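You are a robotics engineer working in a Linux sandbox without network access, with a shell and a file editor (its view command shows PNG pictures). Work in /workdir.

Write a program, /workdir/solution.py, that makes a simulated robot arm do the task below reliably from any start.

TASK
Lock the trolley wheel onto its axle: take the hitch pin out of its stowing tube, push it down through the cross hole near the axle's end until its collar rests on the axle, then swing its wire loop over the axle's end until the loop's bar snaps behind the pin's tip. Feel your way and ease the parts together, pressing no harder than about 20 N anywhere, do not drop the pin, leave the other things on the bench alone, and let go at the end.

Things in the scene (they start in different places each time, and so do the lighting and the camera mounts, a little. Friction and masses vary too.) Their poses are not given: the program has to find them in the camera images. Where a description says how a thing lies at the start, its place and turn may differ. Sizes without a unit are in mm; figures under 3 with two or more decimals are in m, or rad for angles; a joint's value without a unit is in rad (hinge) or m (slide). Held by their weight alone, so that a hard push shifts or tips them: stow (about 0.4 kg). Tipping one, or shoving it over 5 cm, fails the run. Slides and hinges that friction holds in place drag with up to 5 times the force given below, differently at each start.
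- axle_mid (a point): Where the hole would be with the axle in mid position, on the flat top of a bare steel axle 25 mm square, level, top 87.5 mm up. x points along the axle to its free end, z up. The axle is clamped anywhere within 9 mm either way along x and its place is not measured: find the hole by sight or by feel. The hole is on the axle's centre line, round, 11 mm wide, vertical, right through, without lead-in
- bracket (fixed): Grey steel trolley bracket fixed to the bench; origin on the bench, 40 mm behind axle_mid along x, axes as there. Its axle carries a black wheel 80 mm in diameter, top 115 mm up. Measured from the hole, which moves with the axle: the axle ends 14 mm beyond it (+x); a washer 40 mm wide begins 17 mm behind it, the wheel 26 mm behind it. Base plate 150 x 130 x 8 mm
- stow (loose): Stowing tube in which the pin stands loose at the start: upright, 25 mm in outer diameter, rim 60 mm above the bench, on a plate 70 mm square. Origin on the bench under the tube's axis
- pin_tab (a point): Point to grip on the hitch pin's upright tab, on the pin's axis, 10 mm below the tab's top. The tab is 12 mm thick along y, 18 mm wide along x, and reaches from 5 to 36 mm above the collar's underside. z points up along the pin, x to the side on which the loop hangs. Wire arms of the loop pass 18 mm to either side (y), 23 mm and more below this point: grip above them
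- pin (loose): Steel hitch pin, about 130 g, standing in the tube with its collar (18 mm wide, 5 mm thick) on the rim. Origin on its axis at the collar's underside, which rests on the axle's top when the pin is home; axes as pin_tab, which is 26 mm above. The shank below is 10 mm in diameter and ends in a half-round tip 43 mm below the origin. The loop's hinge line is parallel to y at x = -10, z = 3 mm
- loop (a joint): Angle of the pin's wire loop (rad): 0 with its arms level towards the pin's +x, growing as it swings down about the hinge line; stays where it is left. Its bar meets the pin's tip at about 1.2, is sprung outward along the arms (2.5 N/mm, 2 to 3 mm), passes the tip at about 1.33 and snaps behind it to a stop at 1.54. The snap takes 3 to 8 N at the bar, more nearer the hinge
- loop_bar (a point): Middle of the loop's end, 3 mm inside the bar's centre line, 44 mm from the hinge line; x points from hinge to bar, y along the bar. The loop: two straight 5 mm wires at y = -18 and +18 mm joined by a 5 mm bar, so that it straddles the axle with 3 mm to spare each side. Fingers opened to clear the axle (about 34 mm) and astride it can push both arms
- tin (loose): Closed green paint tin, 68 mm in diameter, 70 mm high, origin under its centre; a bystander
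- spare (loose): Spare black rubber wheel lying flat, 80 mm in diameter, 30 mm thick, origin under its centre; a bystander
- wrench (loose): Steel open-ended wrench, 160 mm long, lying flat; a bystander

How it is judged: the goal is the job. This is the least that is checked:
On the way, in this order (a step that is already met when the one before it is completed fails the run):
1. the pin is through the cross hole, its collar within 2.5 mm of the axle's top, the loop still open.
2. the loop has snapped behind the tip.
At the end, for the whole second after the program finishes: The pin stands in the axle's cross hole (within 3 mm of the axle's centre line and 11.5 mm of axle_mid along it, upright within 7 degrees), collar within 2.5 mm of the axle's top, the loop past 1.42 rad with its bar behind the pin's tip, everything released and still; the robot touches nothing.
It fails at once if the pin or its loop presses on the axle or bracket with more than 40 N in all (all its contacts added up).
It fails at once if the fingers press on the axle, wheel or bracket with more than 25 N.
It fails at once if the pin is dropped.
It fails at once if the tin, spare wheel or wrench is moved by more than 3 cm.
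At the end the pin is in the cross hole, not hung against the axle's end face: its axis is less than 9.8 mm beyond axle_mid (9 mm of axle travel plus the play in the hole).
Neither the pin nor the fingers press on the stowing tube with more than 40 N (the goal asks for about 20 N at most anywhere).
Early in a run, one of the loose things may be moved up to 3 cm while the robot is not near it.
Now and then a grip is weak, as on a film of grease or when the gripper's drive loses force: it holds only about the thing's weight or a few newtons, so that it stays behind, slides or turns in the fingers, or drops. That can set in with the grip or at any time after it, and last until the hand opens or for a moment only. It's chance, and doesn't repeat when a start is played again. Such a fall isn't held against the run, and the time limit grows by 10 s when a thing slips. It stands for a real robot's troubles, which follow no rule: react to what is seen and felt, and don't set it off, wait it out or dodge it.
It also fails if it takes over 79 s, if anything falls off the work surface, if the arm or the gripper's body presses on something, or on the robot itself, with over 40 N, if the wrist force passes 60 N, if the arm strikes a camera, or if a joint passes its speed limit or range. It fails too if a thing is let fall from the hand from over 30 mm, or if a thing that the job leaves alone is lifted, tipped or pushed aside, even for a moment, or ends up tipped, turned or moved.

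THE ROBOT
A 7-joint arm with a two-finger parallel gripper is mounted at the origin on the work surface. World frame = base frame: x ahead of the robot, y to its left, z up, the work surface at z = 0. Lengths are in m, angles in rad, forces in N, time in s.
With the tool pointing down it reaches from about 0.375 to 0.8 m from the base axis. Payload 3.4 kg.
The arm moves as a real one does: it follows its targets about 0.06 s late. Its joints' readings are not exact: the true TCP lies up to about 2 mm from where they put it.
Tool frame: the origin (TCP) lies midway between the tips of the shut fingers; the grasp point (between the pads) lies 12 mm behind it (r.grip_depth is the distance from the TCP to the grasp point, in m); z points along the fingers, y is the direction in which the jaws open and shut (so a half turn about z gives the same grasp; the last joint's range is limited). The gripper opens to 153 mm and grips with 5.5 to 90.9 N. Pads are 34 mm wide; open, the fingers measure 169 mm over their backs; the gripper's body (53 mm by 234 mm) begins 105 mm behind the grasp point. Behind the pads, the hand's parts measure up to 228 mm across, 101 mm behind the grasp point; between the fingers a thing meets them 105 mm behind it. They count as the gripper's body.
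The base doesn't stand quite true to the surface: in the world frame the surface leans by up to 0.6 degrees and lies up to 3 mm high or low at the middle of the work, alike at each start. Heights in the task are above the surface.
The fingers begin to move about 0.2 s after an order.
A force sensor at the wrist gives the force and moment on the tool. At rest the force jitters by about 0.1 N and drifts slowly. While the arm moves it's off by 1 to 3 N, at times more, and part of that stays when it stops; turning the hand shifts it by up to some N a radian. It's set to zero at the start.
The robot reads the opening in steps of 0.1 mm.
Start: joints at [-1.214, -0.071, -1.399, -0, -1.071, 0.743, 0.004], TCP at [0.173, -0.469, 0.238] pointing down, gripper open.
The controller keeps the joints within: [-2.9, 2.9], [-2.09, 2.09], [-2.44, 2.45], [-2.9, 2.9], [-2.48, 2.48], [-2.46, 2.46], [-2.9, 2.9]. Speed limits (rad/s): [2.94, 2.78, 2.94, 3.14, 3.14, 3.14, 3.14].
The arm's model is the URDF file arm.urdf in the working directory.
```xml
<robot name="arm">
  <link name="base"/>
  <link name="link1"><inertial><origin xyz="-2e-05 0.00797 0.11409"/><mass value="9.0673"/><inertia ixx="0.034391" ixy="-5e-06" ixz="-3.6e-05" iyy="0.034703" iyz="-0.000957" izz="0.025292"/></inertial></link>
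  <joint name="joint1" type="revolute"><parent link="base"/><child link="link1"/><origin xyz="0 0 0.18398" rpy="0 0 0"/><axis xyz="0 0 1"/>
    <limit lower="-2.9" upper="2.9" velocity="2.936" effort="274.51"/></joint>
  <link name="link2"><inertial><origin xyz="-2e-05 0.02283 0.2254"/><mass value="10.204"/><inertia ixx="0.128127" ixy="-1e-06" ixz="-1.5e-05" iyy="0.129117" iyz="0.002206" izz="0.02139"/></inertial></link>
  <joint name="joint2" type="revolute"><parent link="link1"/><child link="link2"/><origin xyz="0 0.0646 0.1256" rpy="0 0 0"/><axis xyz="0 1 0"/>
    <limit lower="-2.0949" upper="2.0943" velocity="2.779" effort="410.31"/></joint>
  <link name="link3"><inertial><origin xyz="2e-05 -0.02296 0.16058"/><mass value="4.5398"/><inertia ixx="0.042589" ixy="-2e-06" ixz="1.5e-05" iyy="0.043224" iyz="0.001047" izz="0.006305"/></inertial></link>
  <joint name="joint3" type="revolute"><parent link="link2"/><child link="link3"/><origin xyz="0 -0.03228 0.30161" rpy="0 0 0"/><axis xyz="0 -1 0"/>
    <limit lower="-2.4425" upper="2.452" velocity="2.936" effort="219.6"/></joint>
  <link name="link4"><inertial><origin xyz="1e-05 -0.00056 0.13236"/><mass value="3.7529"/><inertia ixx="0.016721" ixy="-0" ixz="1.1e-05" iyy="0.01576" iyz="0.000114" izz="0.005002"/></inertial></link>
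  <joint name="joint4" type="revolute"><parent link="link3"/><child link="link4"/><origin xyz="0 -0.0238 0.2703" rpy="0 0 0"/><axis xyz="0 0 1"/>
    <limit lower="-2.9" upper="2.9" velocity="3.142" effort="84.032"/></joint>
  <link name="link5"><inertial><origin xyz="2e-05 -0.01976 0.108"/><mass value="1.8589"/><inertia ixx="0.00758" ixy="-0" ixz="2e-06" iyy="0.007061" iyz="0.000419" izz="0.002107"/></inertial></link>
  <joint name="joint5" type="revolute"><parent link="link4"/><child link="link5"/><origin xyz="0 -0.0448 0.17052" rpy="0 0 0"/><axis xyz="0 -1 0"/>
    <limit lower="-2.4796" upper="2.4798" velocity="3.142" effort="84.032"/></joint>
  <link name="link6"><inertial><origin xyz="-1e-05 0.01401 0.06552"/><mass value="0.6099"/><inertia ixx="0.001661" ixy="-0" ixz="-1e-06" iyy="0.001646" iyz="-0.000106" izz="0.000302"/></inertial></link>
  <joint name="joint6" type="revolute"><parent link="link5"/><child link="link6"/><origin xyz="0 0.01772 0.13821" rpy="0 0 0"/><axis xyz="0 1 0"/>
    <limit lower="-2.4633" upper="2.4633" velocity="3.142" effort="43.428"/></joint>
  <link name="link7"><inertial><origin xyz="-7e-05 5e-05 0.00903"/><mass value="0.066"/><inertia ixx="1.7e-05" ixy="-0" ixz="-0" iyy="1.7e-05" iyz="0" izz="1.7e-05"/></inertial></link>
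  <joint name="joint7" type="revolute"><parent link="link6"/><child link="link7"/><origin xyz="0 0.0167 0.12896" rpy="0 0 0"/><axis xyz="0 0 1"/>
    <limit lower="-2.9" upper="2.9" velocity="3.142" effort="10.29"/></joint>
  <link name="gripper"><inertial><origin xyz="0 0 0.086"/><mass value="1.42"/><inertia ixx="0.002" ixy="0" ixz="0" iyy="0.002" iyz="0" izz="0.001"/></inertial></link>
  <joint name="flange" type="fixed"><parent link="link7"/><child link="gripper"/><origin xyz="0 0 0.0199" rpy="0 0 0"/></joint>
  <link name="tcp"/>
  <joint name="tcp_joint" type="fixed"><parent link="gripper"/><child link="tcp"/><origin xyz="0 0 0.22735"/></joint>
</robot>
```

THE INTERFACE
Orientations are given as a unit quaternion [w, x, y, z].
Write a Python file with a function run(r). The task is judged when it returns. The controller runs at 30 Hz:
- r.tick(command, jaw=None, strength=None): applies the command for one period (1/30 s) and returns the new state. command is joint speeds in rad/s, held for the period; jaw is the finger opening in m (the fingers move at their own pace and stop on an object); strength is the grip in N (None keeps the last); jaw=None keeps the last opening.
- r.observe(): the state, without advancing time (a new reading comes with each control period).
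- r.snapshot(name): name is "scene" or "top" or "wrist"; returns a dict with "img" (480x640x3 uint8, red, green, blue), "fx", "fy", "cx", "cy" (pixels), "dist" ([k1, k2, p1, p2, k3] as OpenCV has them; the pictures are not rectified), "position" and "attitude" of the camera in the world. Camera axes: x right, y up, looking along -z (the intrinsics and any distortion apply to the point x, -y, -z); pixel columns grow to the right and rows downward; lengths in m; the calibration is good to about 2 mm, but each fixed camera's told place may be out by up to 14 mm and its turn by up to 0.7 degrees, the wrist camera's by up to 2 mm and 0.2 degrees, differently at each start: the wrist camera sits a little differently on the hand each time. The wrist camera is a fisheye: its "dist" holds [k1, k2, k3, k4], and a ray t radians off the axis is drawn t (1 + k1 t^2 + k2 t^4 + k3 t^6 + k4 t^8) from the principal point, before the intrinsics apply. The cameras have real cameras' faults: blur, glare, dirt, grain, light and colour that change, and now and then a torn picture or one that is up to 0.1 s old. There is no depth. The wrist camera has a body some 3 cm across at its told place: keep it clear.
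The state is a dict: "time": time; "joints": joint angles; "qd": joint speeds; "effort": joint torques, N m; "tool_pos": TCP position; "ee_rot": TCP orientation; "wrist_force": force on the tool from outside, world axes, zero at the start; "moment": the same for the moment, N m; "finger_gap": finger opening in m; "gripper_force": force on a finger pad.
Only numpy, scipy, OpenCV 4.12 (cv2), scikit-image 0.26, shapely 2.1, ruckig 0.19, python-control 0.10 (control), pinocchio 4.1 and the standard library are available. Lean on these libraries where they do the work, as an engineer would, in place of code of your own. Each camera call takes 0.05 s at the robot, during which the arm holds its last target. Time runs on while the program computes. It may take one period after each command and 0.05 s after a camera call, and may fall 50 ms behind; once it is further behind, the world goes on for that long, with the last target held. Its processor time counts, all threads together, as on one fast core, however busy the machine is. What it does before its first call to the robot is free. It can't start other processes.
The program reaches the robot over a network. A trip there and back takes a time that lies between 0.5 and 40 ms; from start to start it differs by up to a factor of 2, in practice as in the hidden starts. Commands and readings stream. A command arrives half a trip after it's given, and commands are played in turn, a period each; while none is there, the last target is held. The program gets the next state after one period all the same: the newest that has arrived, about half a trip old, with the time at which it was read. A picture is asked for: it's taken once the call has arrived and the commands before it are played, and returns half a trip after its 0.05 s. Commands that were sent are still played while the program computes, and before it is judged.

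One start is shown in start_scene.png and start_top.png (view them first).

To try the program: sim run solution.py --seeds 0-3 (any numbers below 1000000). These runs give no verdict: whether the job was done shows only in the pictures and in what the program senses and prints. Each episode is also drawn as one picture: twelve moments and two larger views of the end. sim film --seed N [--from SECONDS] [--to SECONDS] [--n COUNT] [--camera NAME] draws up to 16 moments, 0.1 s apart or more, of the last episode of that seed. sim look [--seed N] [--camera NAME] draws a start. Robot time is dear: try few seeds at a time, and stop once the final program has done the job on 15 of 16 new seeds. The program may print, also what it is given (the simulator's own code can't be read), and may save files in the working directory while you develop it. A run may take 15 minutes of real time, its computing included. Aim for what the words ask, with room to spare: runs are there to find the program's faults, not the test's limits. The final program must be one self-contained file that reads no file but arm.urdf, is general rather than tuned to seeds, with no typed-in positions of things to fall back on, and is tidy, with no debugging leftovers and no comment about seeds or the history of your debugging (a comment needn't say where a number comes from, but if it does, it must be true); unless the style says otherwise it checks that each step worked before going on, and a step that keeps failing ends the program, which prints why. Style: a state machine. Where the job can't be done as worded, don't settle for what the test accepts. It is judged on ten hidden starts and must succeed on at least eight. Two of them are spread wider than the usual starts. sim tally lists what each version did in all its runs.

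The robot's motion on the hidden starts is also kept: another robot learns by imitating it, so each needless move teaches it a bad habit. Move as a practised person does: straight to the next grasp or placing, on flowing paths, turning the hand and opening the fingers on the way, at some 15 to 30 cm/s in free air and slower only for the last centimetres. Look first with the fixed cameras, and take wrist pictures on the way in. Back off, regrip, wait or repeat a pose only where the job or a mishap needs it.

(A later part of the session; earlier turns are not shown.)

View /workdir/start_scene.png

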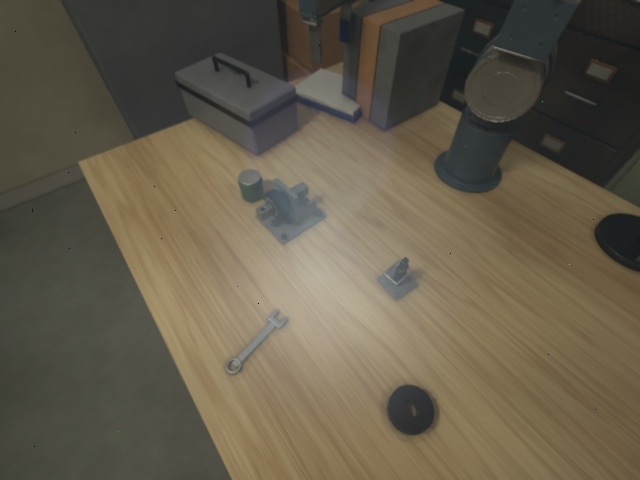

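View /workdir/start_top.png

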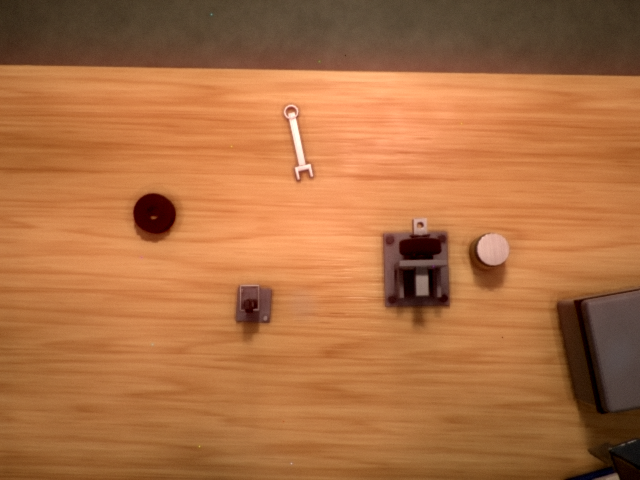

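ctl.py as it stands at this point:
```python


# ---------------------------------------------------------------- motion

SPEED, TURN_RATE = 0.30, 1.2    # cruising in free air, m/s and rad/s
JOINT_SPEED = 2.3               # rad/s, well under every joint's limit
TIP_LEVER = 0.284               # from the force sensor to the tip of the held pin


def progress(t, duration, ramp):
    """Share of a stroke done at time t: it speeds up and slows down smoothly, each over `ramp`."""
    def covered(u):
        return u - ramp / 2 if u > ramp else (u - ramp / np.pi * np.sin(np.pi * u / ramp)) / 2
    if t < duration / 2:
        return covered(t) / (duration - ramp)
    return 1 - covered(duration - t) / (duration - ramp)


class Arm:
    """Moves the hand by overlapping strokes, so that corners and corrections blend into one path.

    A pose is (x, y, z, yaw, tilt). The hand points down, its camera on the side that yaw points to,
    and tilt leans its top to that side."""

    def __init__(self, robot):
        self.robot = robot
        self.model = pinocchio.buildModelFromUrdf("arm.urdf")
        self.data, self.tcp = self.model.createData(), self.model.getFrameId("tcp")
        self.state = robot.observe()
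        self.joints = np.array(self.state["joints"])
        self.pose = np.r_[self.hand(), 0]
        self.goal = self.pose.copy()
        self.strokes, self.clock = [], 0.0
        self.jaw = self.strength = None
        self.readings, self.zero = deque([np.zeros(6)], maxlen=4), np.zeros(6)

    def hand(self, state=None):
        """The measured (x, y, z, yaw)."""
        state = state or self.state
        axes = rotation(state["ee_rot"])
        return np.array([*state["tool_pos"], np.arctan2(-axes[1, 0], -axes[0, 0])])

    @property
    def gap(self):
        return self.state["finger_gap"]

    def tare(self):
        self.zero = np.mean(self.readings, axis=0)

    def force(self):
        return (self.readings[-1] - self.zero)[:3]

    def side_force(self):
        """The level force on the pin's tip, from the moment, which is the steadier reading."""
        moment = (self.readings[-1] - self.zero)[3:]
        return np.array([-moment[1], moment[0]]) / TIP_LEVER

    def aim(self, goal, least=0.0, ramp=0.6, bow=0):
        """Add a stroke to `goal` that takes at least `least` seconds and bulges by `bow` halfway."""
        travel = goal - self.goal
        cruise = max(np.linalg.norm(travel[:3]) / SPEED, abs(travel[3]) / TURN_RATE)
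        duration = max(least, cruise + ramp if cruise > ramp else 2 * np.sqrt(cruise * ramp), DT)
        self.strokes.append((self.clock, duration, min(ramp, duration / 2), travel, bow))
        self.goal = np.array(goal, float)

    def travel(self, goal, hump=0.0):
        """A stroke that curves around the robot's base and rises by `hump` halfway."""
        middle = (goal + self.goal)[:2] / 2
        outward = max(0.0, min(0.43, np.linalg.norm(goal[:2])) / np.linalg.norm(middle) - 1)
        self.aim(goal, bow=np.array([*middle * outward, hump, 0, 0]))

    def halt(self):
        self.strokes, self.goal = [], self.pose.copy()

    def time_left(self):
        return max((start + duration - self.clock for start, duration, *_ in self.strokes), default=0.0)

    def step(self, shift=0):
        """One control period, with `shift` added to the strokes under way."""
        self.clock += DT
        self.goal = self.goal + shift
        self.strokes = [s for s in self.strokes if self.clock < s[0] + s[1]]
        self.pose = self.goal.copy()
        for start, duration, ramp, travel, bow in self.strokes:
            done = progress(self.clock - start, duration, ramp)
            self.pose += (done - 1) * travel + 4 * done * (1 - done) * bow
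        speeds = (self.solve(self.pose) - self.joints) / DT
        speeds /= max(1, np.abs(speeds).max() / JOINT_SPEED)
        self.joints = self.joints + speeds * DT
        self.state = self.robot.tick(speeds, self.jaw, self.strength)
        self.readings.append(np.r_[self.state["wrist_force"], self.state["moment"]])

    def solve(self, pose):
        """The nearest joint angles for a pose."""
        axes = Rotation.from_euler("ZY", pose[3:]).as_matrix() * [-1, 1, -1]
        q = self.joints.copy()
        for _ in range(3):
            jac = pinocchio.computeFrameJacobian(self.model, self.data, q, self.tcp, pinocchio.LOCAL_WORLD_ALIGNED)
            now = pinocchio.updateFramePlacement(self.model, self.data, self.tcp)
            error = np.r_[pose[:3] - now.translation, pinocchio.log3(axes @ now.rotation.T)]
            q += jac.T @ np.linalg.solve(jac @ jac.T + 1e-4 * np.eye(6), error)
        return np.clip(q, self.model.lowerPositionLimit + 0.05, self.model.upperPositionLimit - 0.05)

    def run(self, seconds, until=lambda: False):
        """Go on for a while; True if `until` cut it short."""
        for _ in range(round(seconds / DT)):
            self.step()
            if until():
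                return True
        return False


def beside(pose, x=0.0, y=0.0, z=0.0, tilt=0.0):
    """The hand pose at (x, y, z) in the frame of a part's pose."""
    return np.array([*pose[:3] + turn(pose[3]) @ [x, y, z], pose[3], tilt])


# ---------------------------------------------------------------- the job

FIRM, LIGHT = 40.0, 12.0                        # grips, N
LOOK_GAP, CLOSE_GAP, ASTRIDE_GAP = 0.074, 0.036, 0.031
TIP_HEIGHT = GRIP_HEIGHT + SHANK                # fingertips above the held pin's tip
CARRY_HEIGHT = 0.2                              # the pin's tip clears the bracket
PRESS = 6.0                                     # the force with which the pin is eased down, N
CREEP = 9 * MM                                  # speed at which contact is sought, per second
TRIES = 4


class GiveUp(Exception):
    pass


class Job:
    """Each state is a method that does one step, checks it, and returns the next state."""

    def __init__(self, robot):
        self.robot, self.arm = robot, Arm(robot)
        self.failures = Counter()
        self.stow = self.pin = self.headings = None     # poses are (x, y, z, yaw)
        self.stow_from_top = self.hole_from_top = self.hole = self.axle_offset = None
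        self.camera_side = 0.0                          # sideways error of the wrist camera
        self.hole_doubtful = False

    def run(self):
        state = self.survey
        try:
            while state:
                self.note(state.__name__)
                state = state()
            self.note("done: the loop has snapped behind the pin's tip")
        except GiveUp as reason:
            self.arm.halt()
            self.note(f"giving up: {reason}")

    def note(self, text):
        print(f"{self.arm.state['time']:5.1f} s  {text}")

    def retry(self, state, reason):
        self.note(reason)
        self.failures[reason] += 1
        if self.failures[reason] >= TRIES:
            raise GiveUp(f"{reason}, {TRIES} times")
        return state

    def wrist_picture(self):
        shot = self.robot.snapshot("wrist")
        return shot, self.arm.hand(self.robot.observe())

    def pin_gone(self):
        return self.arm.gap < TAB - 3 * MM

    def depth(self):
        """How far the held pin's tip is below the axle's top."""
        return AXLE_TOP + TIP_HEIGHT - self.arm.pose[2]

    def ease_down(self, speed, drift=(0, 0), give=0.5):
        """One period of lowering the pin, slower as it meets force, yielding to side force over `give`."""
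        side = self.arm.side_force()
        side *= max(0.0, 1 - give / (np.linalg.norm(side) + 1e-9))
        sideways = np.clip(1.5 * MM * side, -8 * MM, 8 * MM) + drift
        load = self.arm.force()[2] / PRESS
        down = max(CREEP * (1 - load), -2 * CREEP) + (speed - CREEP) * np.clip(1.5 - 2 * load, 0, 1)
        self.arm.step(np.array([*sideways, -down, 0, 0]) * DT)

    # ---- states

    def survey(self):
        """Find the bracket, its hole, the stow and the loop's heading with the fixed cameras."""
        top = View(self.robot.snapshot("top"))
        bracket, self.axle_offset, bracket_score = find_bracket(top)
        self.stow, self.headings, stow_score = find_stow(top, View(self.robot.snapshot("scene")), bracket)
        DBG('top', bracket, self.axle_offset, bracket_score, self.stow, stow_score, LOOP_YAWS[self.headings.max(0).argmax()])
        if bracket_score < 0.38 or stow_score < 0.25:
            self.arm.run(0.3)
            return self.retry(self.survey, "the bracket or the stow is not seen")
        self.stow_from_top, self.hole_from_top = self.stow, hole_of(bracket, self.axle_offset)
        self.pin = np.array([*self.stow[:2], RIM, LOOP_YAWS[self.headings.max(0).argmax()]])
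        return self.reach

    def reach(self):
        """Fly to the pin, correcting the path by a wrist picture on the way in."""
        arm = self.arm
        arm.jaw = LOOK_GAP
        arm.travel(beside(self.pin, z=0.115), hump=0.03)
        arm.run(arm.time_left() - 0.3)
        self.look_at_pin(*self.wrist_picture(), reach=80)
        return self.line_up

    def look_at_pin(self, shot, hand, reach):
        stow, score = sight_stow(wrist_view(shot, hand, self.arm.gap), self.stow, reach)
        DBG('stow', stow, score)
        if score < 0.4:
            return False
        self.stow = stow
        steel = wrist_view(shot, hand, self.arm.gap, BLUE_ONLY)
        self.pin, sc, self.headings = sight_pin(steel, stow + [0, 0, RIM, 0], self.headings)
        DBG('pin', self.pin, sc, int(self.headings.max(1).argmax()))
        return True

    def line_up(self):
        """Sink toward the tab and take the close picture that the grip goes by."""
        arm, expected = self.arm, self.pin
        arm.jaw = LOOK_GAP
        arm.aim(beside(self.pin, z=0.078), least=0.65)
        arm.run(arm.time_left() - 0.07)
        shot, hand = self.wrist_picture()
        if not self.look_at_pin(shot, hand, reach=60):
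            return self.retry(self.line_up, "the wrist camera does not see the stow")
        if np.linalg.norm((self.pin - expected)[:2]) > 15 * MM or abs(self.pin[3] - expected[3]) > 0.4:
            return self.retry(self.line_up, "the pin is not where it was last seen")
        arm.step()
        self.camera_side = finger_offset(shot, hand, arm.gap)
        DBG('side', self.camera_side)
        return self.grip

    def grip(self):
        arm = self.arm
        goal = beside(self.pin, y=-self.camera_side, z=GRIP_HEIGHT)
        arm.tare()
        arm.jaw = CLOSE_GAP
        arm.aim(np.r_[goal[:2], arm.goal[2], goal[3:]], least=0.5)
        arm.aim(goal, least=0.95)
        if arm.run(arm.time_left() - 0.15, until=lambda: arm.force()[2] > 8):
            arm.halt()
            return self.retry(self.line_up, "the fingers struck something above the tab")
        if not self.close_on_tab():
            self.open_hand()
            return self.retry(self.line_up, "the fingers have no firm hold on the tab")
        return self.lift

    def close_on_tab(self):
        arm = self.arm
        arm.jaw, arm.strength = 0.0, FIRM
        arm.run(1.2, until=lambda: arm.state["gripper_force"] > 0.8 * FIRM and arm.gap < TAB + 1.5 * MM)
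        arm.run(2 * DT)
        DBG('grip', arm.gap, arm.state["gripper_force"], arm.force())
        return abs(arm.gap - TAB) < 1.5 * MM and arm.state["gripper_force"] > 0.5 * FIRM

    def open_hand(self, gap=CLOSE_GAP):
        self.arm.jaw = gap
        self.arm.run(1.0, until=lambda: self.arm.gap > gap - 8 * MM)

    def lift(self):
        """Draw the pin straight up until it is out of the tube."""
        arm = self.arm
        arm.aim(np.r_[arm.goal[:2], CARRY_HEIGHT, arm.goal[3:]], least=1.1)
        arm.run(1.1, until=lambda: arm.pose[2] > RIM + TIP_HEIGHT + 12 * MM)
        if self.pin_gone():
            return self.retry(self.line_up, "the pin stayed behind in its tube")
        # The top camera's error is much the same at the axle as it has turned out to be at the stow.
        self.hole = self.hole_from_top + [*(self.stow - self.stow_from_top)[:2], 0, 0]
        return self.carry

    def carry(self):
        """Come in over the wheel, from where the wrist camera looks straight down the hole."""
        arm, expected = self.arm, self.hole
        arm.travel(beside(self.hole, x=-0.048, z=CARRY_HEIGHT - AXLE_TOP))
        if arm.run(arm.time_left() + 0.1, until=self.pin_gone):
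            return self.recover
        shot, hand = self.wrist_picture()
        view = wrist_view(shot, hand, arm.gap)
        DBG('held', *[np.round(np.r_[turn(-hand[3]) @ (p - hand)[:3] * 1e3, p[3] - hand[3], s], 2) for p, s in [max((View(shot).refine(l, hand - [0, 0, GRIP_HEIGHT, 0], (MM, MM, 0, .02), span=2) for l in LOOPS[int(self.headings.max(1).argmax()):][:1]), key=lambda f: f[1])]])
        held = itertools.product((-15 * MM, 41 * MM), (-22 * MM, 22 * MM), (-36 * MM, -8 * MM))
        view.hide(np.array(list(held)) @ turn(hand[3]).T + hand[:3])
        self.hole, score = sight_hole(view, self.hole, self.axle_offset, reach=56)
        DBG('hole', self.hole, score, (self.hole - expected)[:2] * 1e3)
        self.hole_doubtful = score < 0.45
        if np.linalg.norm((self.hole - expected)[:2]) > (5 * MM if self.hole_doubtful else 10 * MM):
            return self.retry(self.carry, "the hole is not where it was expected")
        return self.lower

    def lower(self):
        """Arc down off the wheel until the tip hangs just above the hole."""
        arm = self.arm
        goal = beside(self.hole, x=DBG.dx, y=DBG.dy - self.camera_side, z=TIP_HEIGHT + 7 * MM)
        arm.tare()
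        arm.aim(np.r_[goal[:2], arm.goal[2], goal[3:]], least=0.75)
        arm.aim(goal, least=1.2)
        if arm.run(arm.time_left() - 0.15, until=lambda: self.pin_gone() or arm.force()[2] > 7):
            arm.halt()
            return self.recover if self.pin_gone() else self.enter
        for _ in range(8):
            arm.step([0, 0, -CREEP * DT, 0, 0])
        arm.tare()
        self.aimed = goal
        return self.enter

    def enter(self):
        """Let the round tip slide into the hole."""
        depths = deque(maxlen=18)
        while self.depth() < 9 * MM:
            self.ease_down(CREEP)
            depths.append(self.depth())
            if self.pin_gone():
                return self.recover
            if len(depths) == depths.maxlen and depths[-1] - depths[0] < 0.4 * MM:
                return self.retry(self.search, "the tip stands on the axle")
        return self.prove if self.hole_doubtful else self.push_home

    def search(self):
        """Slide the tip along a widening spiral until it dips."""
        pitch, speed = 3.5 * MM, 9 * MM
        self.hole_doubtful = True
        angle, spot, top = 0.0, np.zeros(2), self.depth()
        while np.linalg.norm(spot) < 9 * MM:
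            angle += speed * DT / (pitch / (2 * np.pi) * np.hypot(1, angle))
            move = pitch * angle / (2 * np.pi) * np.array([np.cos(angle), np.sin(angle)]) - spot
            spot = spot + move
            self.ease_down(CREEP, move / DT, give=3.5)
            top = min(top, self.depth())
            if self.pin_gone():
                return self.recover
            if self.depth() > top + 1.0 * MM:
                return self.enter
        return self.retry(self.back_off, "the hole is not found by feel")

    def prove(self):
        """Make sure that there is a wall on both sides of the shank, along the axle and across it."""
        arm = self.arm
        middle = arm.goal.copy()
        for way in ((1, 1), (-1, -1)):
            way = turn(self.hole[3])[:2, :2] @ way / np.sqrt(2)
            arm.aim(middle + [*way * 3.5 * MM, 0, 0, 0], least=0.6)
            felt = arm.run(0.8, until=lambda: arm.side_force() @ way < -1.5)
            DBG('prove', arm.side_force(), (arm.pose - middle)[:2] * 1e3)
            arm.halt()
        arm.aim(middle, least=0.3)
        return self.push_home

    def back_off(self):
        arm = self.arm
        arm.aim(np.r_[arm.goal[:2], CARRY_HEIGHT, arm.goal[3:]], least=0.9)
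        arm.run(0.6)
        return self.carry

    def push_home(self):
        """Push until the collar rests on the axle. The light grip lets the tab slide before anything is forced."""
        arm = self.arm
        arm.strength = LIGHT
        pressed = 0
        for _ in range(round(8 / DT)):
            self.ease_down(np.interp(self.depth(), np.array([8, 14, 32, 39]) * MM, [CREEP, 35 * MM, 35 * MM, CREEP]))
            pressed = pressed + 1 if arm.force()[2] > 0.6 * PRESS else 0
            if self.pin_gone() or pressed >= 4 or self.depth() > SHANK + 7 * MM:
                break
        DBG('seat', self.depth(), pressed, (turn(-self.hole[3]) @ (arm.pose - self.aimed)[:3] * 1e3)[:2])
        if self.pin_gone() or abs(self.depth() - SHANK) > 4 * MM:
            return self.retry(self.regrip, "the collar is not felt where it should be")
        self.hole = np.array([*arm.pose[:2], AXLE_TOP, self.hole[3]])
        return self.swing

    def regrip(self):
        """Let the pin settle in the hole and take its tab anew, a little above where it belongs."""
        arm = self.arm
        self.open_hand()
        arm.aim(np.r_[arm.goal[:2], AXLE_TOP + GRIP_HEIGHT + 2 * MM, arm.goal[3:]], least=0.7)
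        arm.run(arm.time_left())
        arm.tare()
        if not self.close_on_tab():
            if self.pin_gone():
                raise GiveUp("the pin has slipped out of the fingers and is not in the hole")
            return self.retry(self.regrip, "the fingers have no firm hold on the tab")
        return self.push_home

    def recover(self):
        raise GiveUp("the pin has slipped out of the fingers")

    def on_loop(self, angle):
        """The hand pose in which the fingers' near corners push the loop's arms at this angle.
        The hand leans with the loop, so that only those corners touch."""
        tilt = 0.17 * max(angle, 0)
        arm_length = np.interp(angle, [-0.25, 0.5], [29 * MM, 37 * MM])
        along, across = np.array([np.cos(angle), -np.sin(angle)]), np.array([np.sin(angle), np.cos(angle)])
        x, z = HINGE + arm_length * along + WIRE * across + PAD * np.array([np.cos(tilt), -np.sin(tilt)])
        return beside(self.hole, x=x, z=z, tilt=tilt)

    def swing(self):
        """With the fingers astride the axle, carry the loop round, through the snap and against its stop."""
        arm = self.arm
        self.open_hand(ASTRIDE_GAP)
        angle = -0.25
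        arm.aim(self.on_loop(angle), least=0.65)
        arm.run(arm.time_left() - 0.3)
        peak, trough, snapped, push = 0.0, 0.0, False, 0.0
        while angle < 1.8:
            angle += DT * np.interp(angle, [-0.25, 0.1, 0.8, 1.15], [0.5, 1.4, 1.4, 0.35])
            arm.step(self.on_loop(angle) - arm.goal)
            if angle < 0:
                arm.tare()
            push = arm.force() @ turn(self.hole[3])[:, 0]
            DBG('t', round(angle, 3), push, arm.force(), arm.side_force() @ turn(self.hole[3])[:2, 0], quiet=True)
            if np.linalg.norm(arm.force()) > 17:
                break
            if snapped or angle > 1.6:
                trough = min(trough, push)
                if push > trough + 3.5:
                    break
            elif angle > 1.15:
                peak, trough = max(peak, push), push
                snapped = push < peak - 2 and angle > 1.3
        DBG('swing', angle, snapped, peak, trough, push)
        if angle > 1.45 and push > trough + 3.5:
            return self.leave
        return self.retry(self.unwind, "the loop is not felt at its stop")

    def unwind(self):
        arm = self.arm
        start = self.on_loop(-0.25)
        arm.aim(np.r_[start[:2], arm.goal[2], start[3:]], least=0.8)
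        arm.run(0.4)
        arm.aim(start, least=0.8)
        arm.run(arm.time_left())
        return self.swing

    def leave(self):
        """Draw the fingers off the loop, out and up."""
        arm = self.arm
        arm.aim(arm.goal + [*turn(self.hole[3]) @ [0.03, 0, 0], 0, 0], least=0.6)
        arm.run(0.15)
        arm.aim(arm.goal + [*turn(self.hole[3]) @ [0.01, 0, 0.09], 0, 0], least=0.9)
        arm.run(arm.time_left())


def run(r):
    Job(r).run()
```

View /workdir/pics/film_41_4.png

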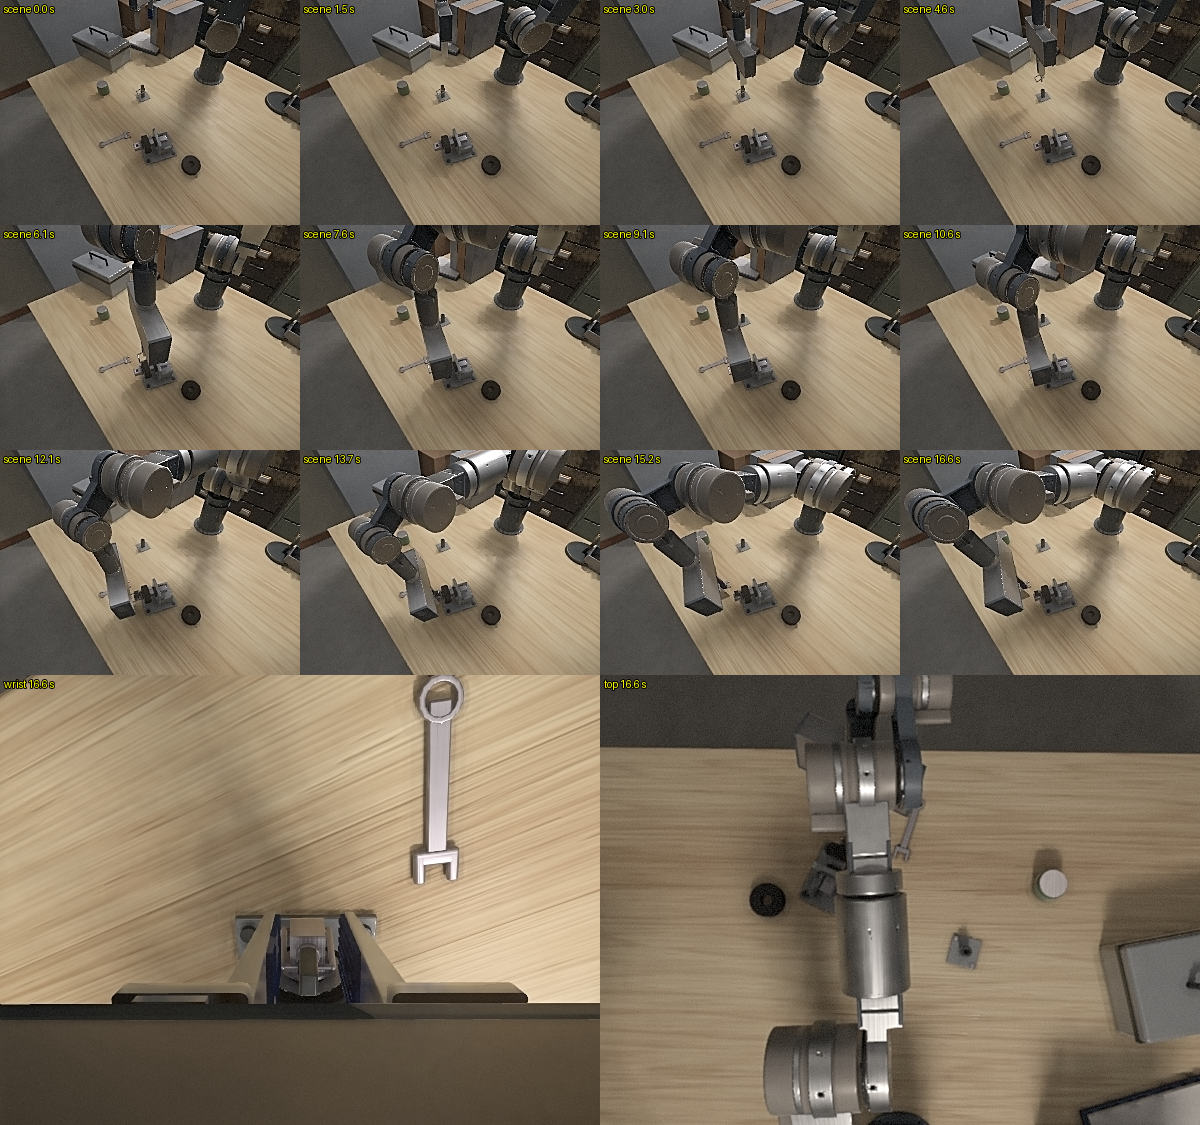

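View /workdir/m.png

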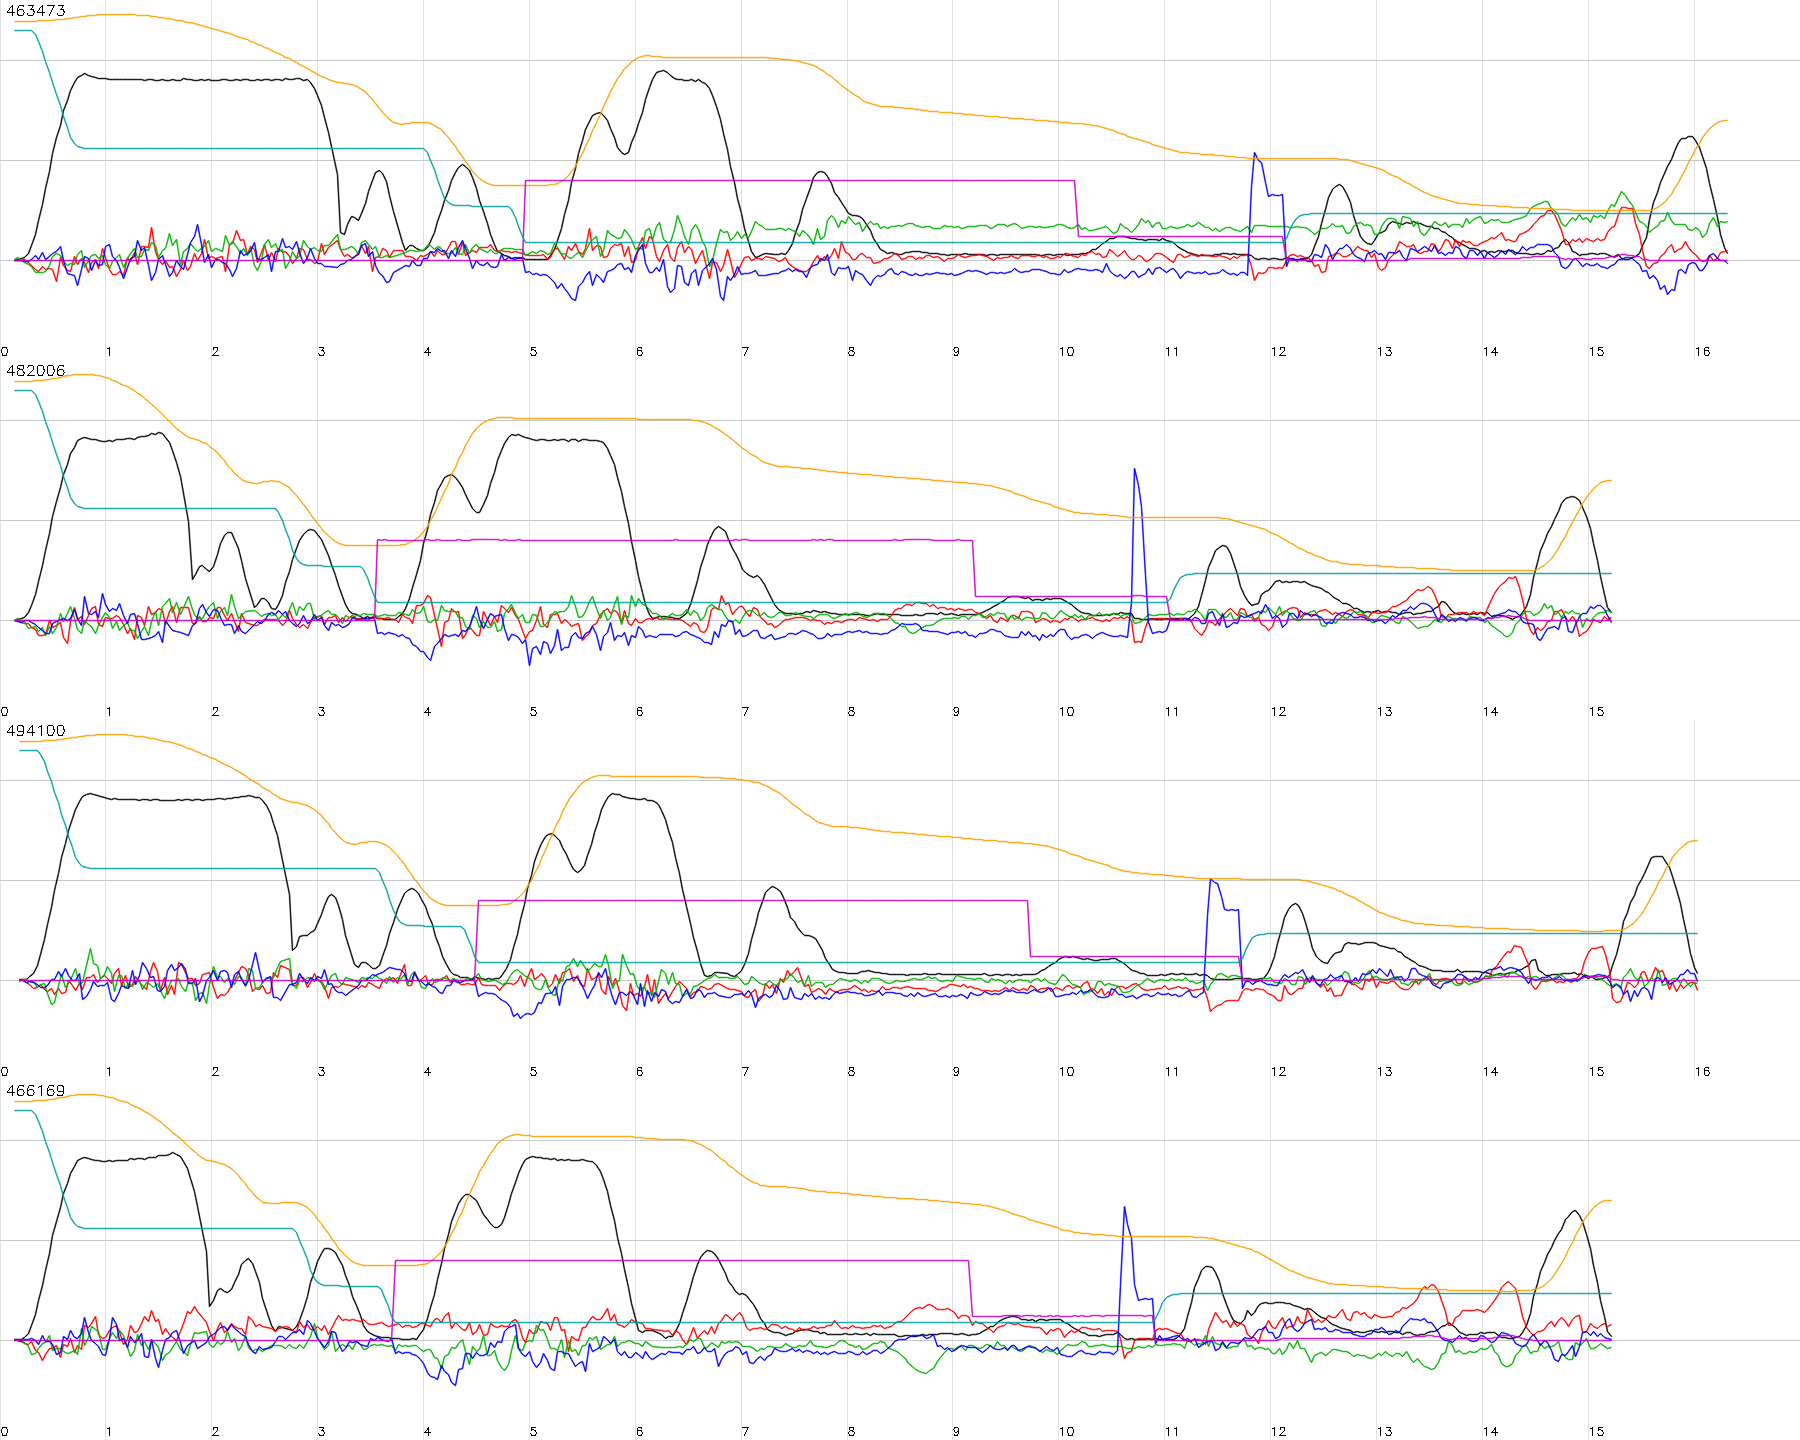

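```bash
cd /workdir; python - <<'E'
s=open('ctl.py').read()
def rep(a,b):
    global s
    assert s.count(a)==1,a
    s=s.replace(a,b)
rep('''        arm.travel(beside(self.pin, z=0.115), hump=0.03)
        arm.run(arm.time_left() - 0.3)
''','''        arm.travel(beside(self.pin, z=0.125), hump=0.025)
        arm.run(arm.time_left() - 0.65)
        arm.aim(beside(self.pin, z=LOOK_HEIGHT), least=1.0)
        arm.run(0.35)
''')
rep('''        arm.aim(beside(self.pin, z=0.078), least=0.65)
        arm.run(arm.time_left() - 0.07)
''','''        arm.aim(beside(self.pin, z=LOOK_HEIGHT), least=0.55)
        arm.run(arm.time_left() - 0.17)
''')
rep("CARRY_HEIGHT = 0.2 ","LOOK_HEIGHT = 0.078                             # fingertips above the tube's rim for the close picture\nCARRY_HEIGHT = 0.2 ")
rep('''        arm.aim(goal, least=0.95)
        if arm.run(arm.time_left() - 0.15,''','''        arm.aim(goal, least=0.9, ramp=0.35)
        if arm.run(arm.time_left() - 0.23,''')
rep("arm.run(arm.time_left() + 0.1, until=self.pin_gone)","arm.run(arm.time_left() + DT, until=self.pin_gone)")
rep("arm.aim(np.r_[goal[:2], arm.goal[2], goal[3:]], least=0.75)","arm.aim(np.r_[goal[:2], arm.goal[2], goal[3:]], least=0.75, ramp=0.3)")
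rep("tilt = 0.17 * max(angle, 0)","tilt = max(angle, 0) * np.interp(np.linalg.norm(self.hole[:2]), [0.7, 0.78], [0.14, 0.06])")
rep('''        arm.aim(arm.goal + [*turn(self.hole[3]) @ [0.03, 0, 0], 0, 0], least=0.6)
        arm.run(0.15)
        arm.aim(arm.goal + [*turn(self.hole[3]) @ [0.01, 0, 0.09], 0, 0], least=0.9)
''','''        arm.aim(beside(self.hole, x=0.035, z=arm.goal[2] - AXLE_TOP, tilt=arm.goal[4]), least=0.6)
        arm.run(0.15)
        arm.aim(beside(self.hole, x=0.04, z=0.06), least=0.9)
''')
rep("        self.hole = np.array([*arm.pose[:2], AXLE_TOP, self.hole[3]])\n","        self.hole = np.array([*arm.pose[:2], AXLE_TOP, self.hole[3]])\n")
open('ctl.py','w').write(s)
E
cat vis.py ctl.py dbg_tail.py > dbg.py; sim run dbg.py --seeds 5-16 > log.txt; grep -v -e printed -e drawn -e ' s  \(survey\|reach\|line_up\|grip\|lift\|carry\|lower\|enter\|push_home\|swing\|leave\)$' log.txt | sed 's/^ *//; s/(forces.*limit)//' | cut -c1-150
```

```text
seed 5: ran (17.54 s, 0.23 s of it while the program computed)
peaks : {'wrist_N': 11.84, 'joint_speed': 0.32}
top [ 0.414  -0.2067  0.     -0.2366] 0.0915 0.6796 [0.5995 0.0442 0.     0.89  ] 0.6196 -0.72
stow [0.6016 0.0427 0.     0.8975] 0.8528
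pin [ 0.6026  0.0427  0.06   -0.765 ] 0.0187 6
stow [0.6012 0.043  0.     0.8825] 0.9054
pin [ 0.6012  0.044   0.06   -0.675 ] 0.0509 6
side -0.0021
grip 0.0118 39.9963 [ 0.4132  0.1343 -1.6798]
held [ -1.47  -2.41 -14.5    0.     0.  ]
hole [ 0.5092 -0.2316  0.0875 -0.2366] 0.6549 [ 4.5723 -2.3089]
seat 0.0435 4 [-0.1833 -0.0161]
swing 1.7136 True 5.4192 0.5149 4.0552
16.1 s  done: the loop has snapped behind the pin's tip
key 477516
seed 6: ran (16.25 s)
peaks : {'wrist_N': 10.63, 'joint_speed': 0.27}
top [ 0.4631  0.1368  0.     -0.1141] 0.091 0.6437 [ 0.5222 -0.1561  0.      0.13  ] 0.6142 -0.48
stow [ 0.5253 -0.1488  0.      0.1   ] 0.8247
pin [ 0.5248 -0.1488  0.06   -0.515 ] 0.311 5
stow [ 0.5253 -0.1492  0.      0.1   ] 0.8694
pin [ 0.5253 -0.1487  0.06   -0.495 ] 0.3537 5
side -0.0026
grip 0.0118 39.8684 [-0.1257  0.0116 -1.0846]
held [ -0.38  -1.05 -14.5   -0.02   0.32]
hole [ 0.5579  0.131   0.0875 -0.1141] 0.5375 [ 1.3316 -2.3597]
seat 0.0426 4 [-0.2421 -0.7481]
swing 1.6203 True 4.0021 -0.1491 3.4296
14.8 s  done: the loop has snapped behind the pin's tip
key 501196
seed 7: ran (17.72 s, 0.2 s of it while the program computed)
peaks : {'wrist_N': 12.12, 'joint_speed': 0.28}
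top [ 0.3409 -0.1749  0.     -0.2741] 0.086 0.6809 [0.5355 0.1671 0.     0.13  ] 0.5295829 -0.16
stow [0.535  0.172  0.     0.1225] 0.9065
pin [ 0.536   0.1725  0.06   -0.175 ] 0.5794 3
stow [0.5357 0.1724 0.     0.115 ] 0.9629
pin [ 0.5362  0.1719  0.06   -0.175 ] 0.5891 3
side -0.0014
grip 0.0118 39.8851 [-0.6715 -0.7101 -1.034 ]
held [ -0.35  -0.62 -14.5   -0.02   0.48]
hole [ 0.4227 -0.1945  0.0875 -0.2741] 0.5195 [-1.2089 -1.6251]
seat 0.0439 4 [-0.1608 -0.3988]
swing 1.6436 True 4.679 0.1413 4.4272
16.3 s  done: the loop has snapped behind the pin's tip
key 458169
seed 8: ran (16.34 s, 0.29 s of it while the program computed)
peaks : {'wrist_N': 12.64, 'joint_speed': 0.28}
top [0.3642 0.1285 0.     0.2825] 0.0905 0.6723 [ 0.4901 -0.2414  0.      1.09  ] 0.6088 -0.72
stow [ 0.4911 -0.2353  0.      1.1275] 0.8801
pin [ 0.4906 -0.2353  0.06   -0.83  ] 0.3899 0
stow [ 0.4911 -0.2353  0.      1.12  ] 0.89
pin [ 0.4911 -0.2348  0.06   -0.845 ] 0.4989 1
side -0.0012
grip 0.0118 39.976 [-0.2643 -0.1718 -0.0177]
held [ -0.48   0.14 -14.5   -0.02   0.42]
hole [0.4487 0.1596 0.0875 0.2825] 0.6327 [-3.442  -0.1916]
seat 0.0418 4 [ 0.1356 -0.0785]
swing 1.597 True 3.2916 -1.0097 2.7136
14.9 s  done: the loop has snapped behind the pin's tip
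key 499419
seed 9: ran (16.67 s, 0.05 s of it while the program computed)
peaks : {'wrist_N': 11.1, 'joint_speed': 0.36}
top [ 0.5067 -0.0425  0.      0.2675] 0.094 0.6194 [0.4738 0.0976 0.     0.45  ] 0.53318864 -0.16
stow [0.4588 0.0908 0.     0.495 ] 0.8729
pin [ 0.4593  0.0903  0.06   -0.095 ] 0.2054 4
stow [0.4588 0.0908 0.     0.4875] 0.8983
pin [ 0.4583  0.0908  0.06   -0.095 ] 0.2264 4
side -0.0019
grip 0.0118 39.9678 [ 0.7803  0.6426 -0.7578]
held [  0.28  -0.86 -14.5   -0.05   0.43]
hole [ 0.5843 -0.0238  0.0875  0.2675] 0.5701 [1.9875 0.6919]
seat 0.0443 4 [-0.3278  0.0926]
swing 1.6553 True 5.0842 0.6913 4.8404
15.3 s  done: the loop has snapped behind the pin's tip
key 483112
seed 10: ran (16.56 s, 0.1 s of it while the program computed)
peaks : {'wrist_N': 8.64, 'joint_speed': 0.28}
top [ 0.612   0.1576  0.     -0.3741] 0.0905 0.6196 [ 0.563  -0.2485  0.      0.06  ] 0.6665 0.24
stow [ 0.5646 -0.2504  0.      0.045 ] 0.8301
pin [ 0.5646 -0.2514  0.06    0.13  ] 0.3092 4
stow [ 0.5646 -0.2504  0.      0.0375] 0.824
pin [ 0.5641 -0.2504  0.06    0.13  ] 0.3573 4
side 0.0003
grip 0.0118 39.9579 [ 0.1562  0.1245 -1.1255]
held [ -0.73   1.86 -14.5   -0.03   0.37]
hole [ 0.6961  0.1277  0.0875 -0.3741] 0.6144 [-1.7592  5.0749]
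seat 0.0436 4 [0.4279 0.0043]
swing 1.6086 True 3.6049 -0.5057 3.778
15.2 s  done: the loop has snapped behind the pin's tip
key 505115
seed 11: ran (17.99 s, 0.1 s of it while the program computed)
peaks : {'wrist_N': 13.94, 'joint_speed': 0.38}
top [ 0.3555  0.1227  0.     -0.4641] 0.079 0.5065 [ 0.5669 -0.1726  0.      0.74  ] 0.54 0.96
stow [ 0.583  -0.1751  0.      0.7625] 0.8347
pin [ 0.5825 -0.1756  0.06   -0.625 ] 0.3128 1
stow [ 0.5798 -0.1737  0.      0.755 ] 0.874
pin [ 0.5793 -0.1737  0.06   -0.61  ] 0.3655 1
side -0.0026
grip 0.0118 39.9988 [ 0.2054  0.2052 -1.1171]
held [ -0.33  -1.57 -14.5   -0.02   0.36]
hole [ 0.4382  0.0877  0.0875 -0.4641] 0.6209 [-0.8607  1.5054]
seat 0.0421 4 [ 0.0222 -0.1471]
swing 1.5736 True 3.3357 -0.2584 3.6148
16.6 s  done: the loop has snapped behind the pin's tip
key 470314
seed 12: ran (18.51 s, 0.06 s of it while the program computed)
peaks : {'wrist_N': 10.83, 'joint_speed': 0.31}
top [ 0.5273 -0.2078  0.     -0.3266] 0.0845 0.6888 [0.4306 0.2543 0.     1.47  ] 0.6091 -0.64
stow [0.426  0.2495 0.     1.5475] 0.6838
pin [ 0.4265  0.2475  0.06   -0.53  ] 0.2421 2
stow [0.4281 0.2474 0.     1.4775] 0.6726
pin [ 0.4281  0.2459  0.06   -0.545 ] 0.2975 2
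side -0.0011
grip 0.0118 39.9884 [ 0.5023  0.2787 -0.8025]
held [ -1.33  -2.3  -14.5    0.02   0.35]
hole [ 0.6089 -0.2455  0.0875 -0.3266] 0.7141 [ 3.9775 -3.7062]
seat 0.0458 4 [1.5108 0.6253]
swing 1.6903 True 4.3538 -0.5292 3.5849
17.1 s  done: the loop has snapped behind the pin's tip
key 482960
seed 13: ran (18.05 s)
peaks : {'wrist_N': 10.97, 'joint_speed': 0.32}
top [ 0.4568 -0.192   0.     -0.2516] 0.091 0.6959 [0.5828 0.232  0.     1.18  ] 0.5630448 -0.88
stow [0.5669 0.2221 0.     1.195 ] 0.8803
pin [ 0.5669  0.2226  0.06   -0.865 ] 0.3187 3
stow [0.5666 0.2221 0.     1.1875] 0.8987
pin [ 0.5671  0.2226  0.06   -0.88  ] 0.3825 3
side -0.002
grip 0.0118 39.9978 [ 0.3155  0.2318 -0.9214]
held [ -0.05  -0.79 -14.5   -0.06   0.47]
hole [ 0.5339 -0.224   0.0875 -0.2516] 0.588 [5.242  0.5198]
seat 0.0446 4 [-0.135   0.0308]
swing 1.632 True 3.7939 -0.4835 3.1677
16.6 s  done: the loop has snapped behind the pin's tip
key 501881
seed 14: ran (17.45 s, 0.13 s of it while the program computed)
peaks : {'wrist_N': 9.85, 'joint_speed': 0.27}
top [ 0.5523 -0.0393  0.      0.3825] 0.0845 0.701 [0.6507 0.2009 0.     0.67  ] 0.5305 0.8
stow [0.6563 0.1897 0.     0.6625] 0.867
pin [0.6563 0.1897 0.06   0.8   ] 0.3425 4
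stow [0.656  0.1894 0.     0.655 ] 0.8432
pin [0.657  0.1899 0.06   0.8   ] 0.4492 4
side -0.001
grip 0.0118 39.9652 [-0.264  -0.0272 -0.4879]
held [ -1.17  -2.23 -14.5   -0.01   0.47]
hole [ 0.6328 -0.0222  0.0875  0.3825] 0.5736 [-3.2045 -2.9455]
seat 0.044 4 [-0.0017  0.8281]
swing 1.6203 True 4.6149 -0.6159 3.562
16.1 s  done: the loop has snapped behind the pin's tip
key 497617
seed 15: ran (16.49 s)
peaks : {'wrist_N': 12.86, 'joint_speed': 0.29}
top [ 0.397   0.1296  0.     -0.4491] 0.078 0.6932 [ 0.6003 -0.2195  0.      1.5   ] 0.59657085 0.08
stow [ 0.5999 -0.2243  0.      1.5   ] 0.9571
pin [ 0.6004 -0.2243  0.06   -0.015 ] 0.4167 5
stow [ 0.5999 -0.2246  0.      1.5   ] 0.9113
pin [ 0.6004 -0.2246  0.06   -0.015 ] 0.4679 5
side 0.0006
grip 0.0118 40.0002 [ 0.2423  0.3027 -1.0195]
held [  0.47   1.33 -14.5   -0.02   0.45]
hole [ 0.4663  0.0928  0.0875 -0.4491] 0.6149 [-0.645   2.2432]
seat 0.0415 4 [-0.1559 -0.1442]
swing 1.6203 True 3.4849 -0.8172 2.714
15.1 s  done: the loop has snapped behind the pin's tip
key 479508
seed 16: ran (18.19 s, 0.2 s of it while the program computed)
peaks : {'wrist_N': 8.68, 'joint_speed': 0.3}
top [ 0.5513 -0.2668  0.     -0.1516] 0.0925 0.583 [0.4181 0.1784 0.     0.67  ] 0.58370686 0.24
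stow [0.4236 0.19   0.     0.67  ] 0.8931
pin [0.4246 0.1895 0.06   0.27  ] 0.2939 4
stow [0.4236 0.1896 0.     0.67  ] 0.9255
pin [0.4241 0.1896 0.06   0.24  ] 0.355 3
side -0.0016
grip 0.0118 39.9489 [ 0.2614 -0.4797 -0.9166]
held [ -0.48  -1.84 -14.5   -0.01   0.35]
hole [ 0.6519 -0.27    0.0875 -0.1516] 0.5441 [ 3.6546 -0.4957]
seat 0.0463 4 [-0.139   0.0441]
swing 1.6086 True 4.0821 -0.271 3.6511
16.8 s  done: the loop has snapped behind the pin's tip
key 472711
12 run
```

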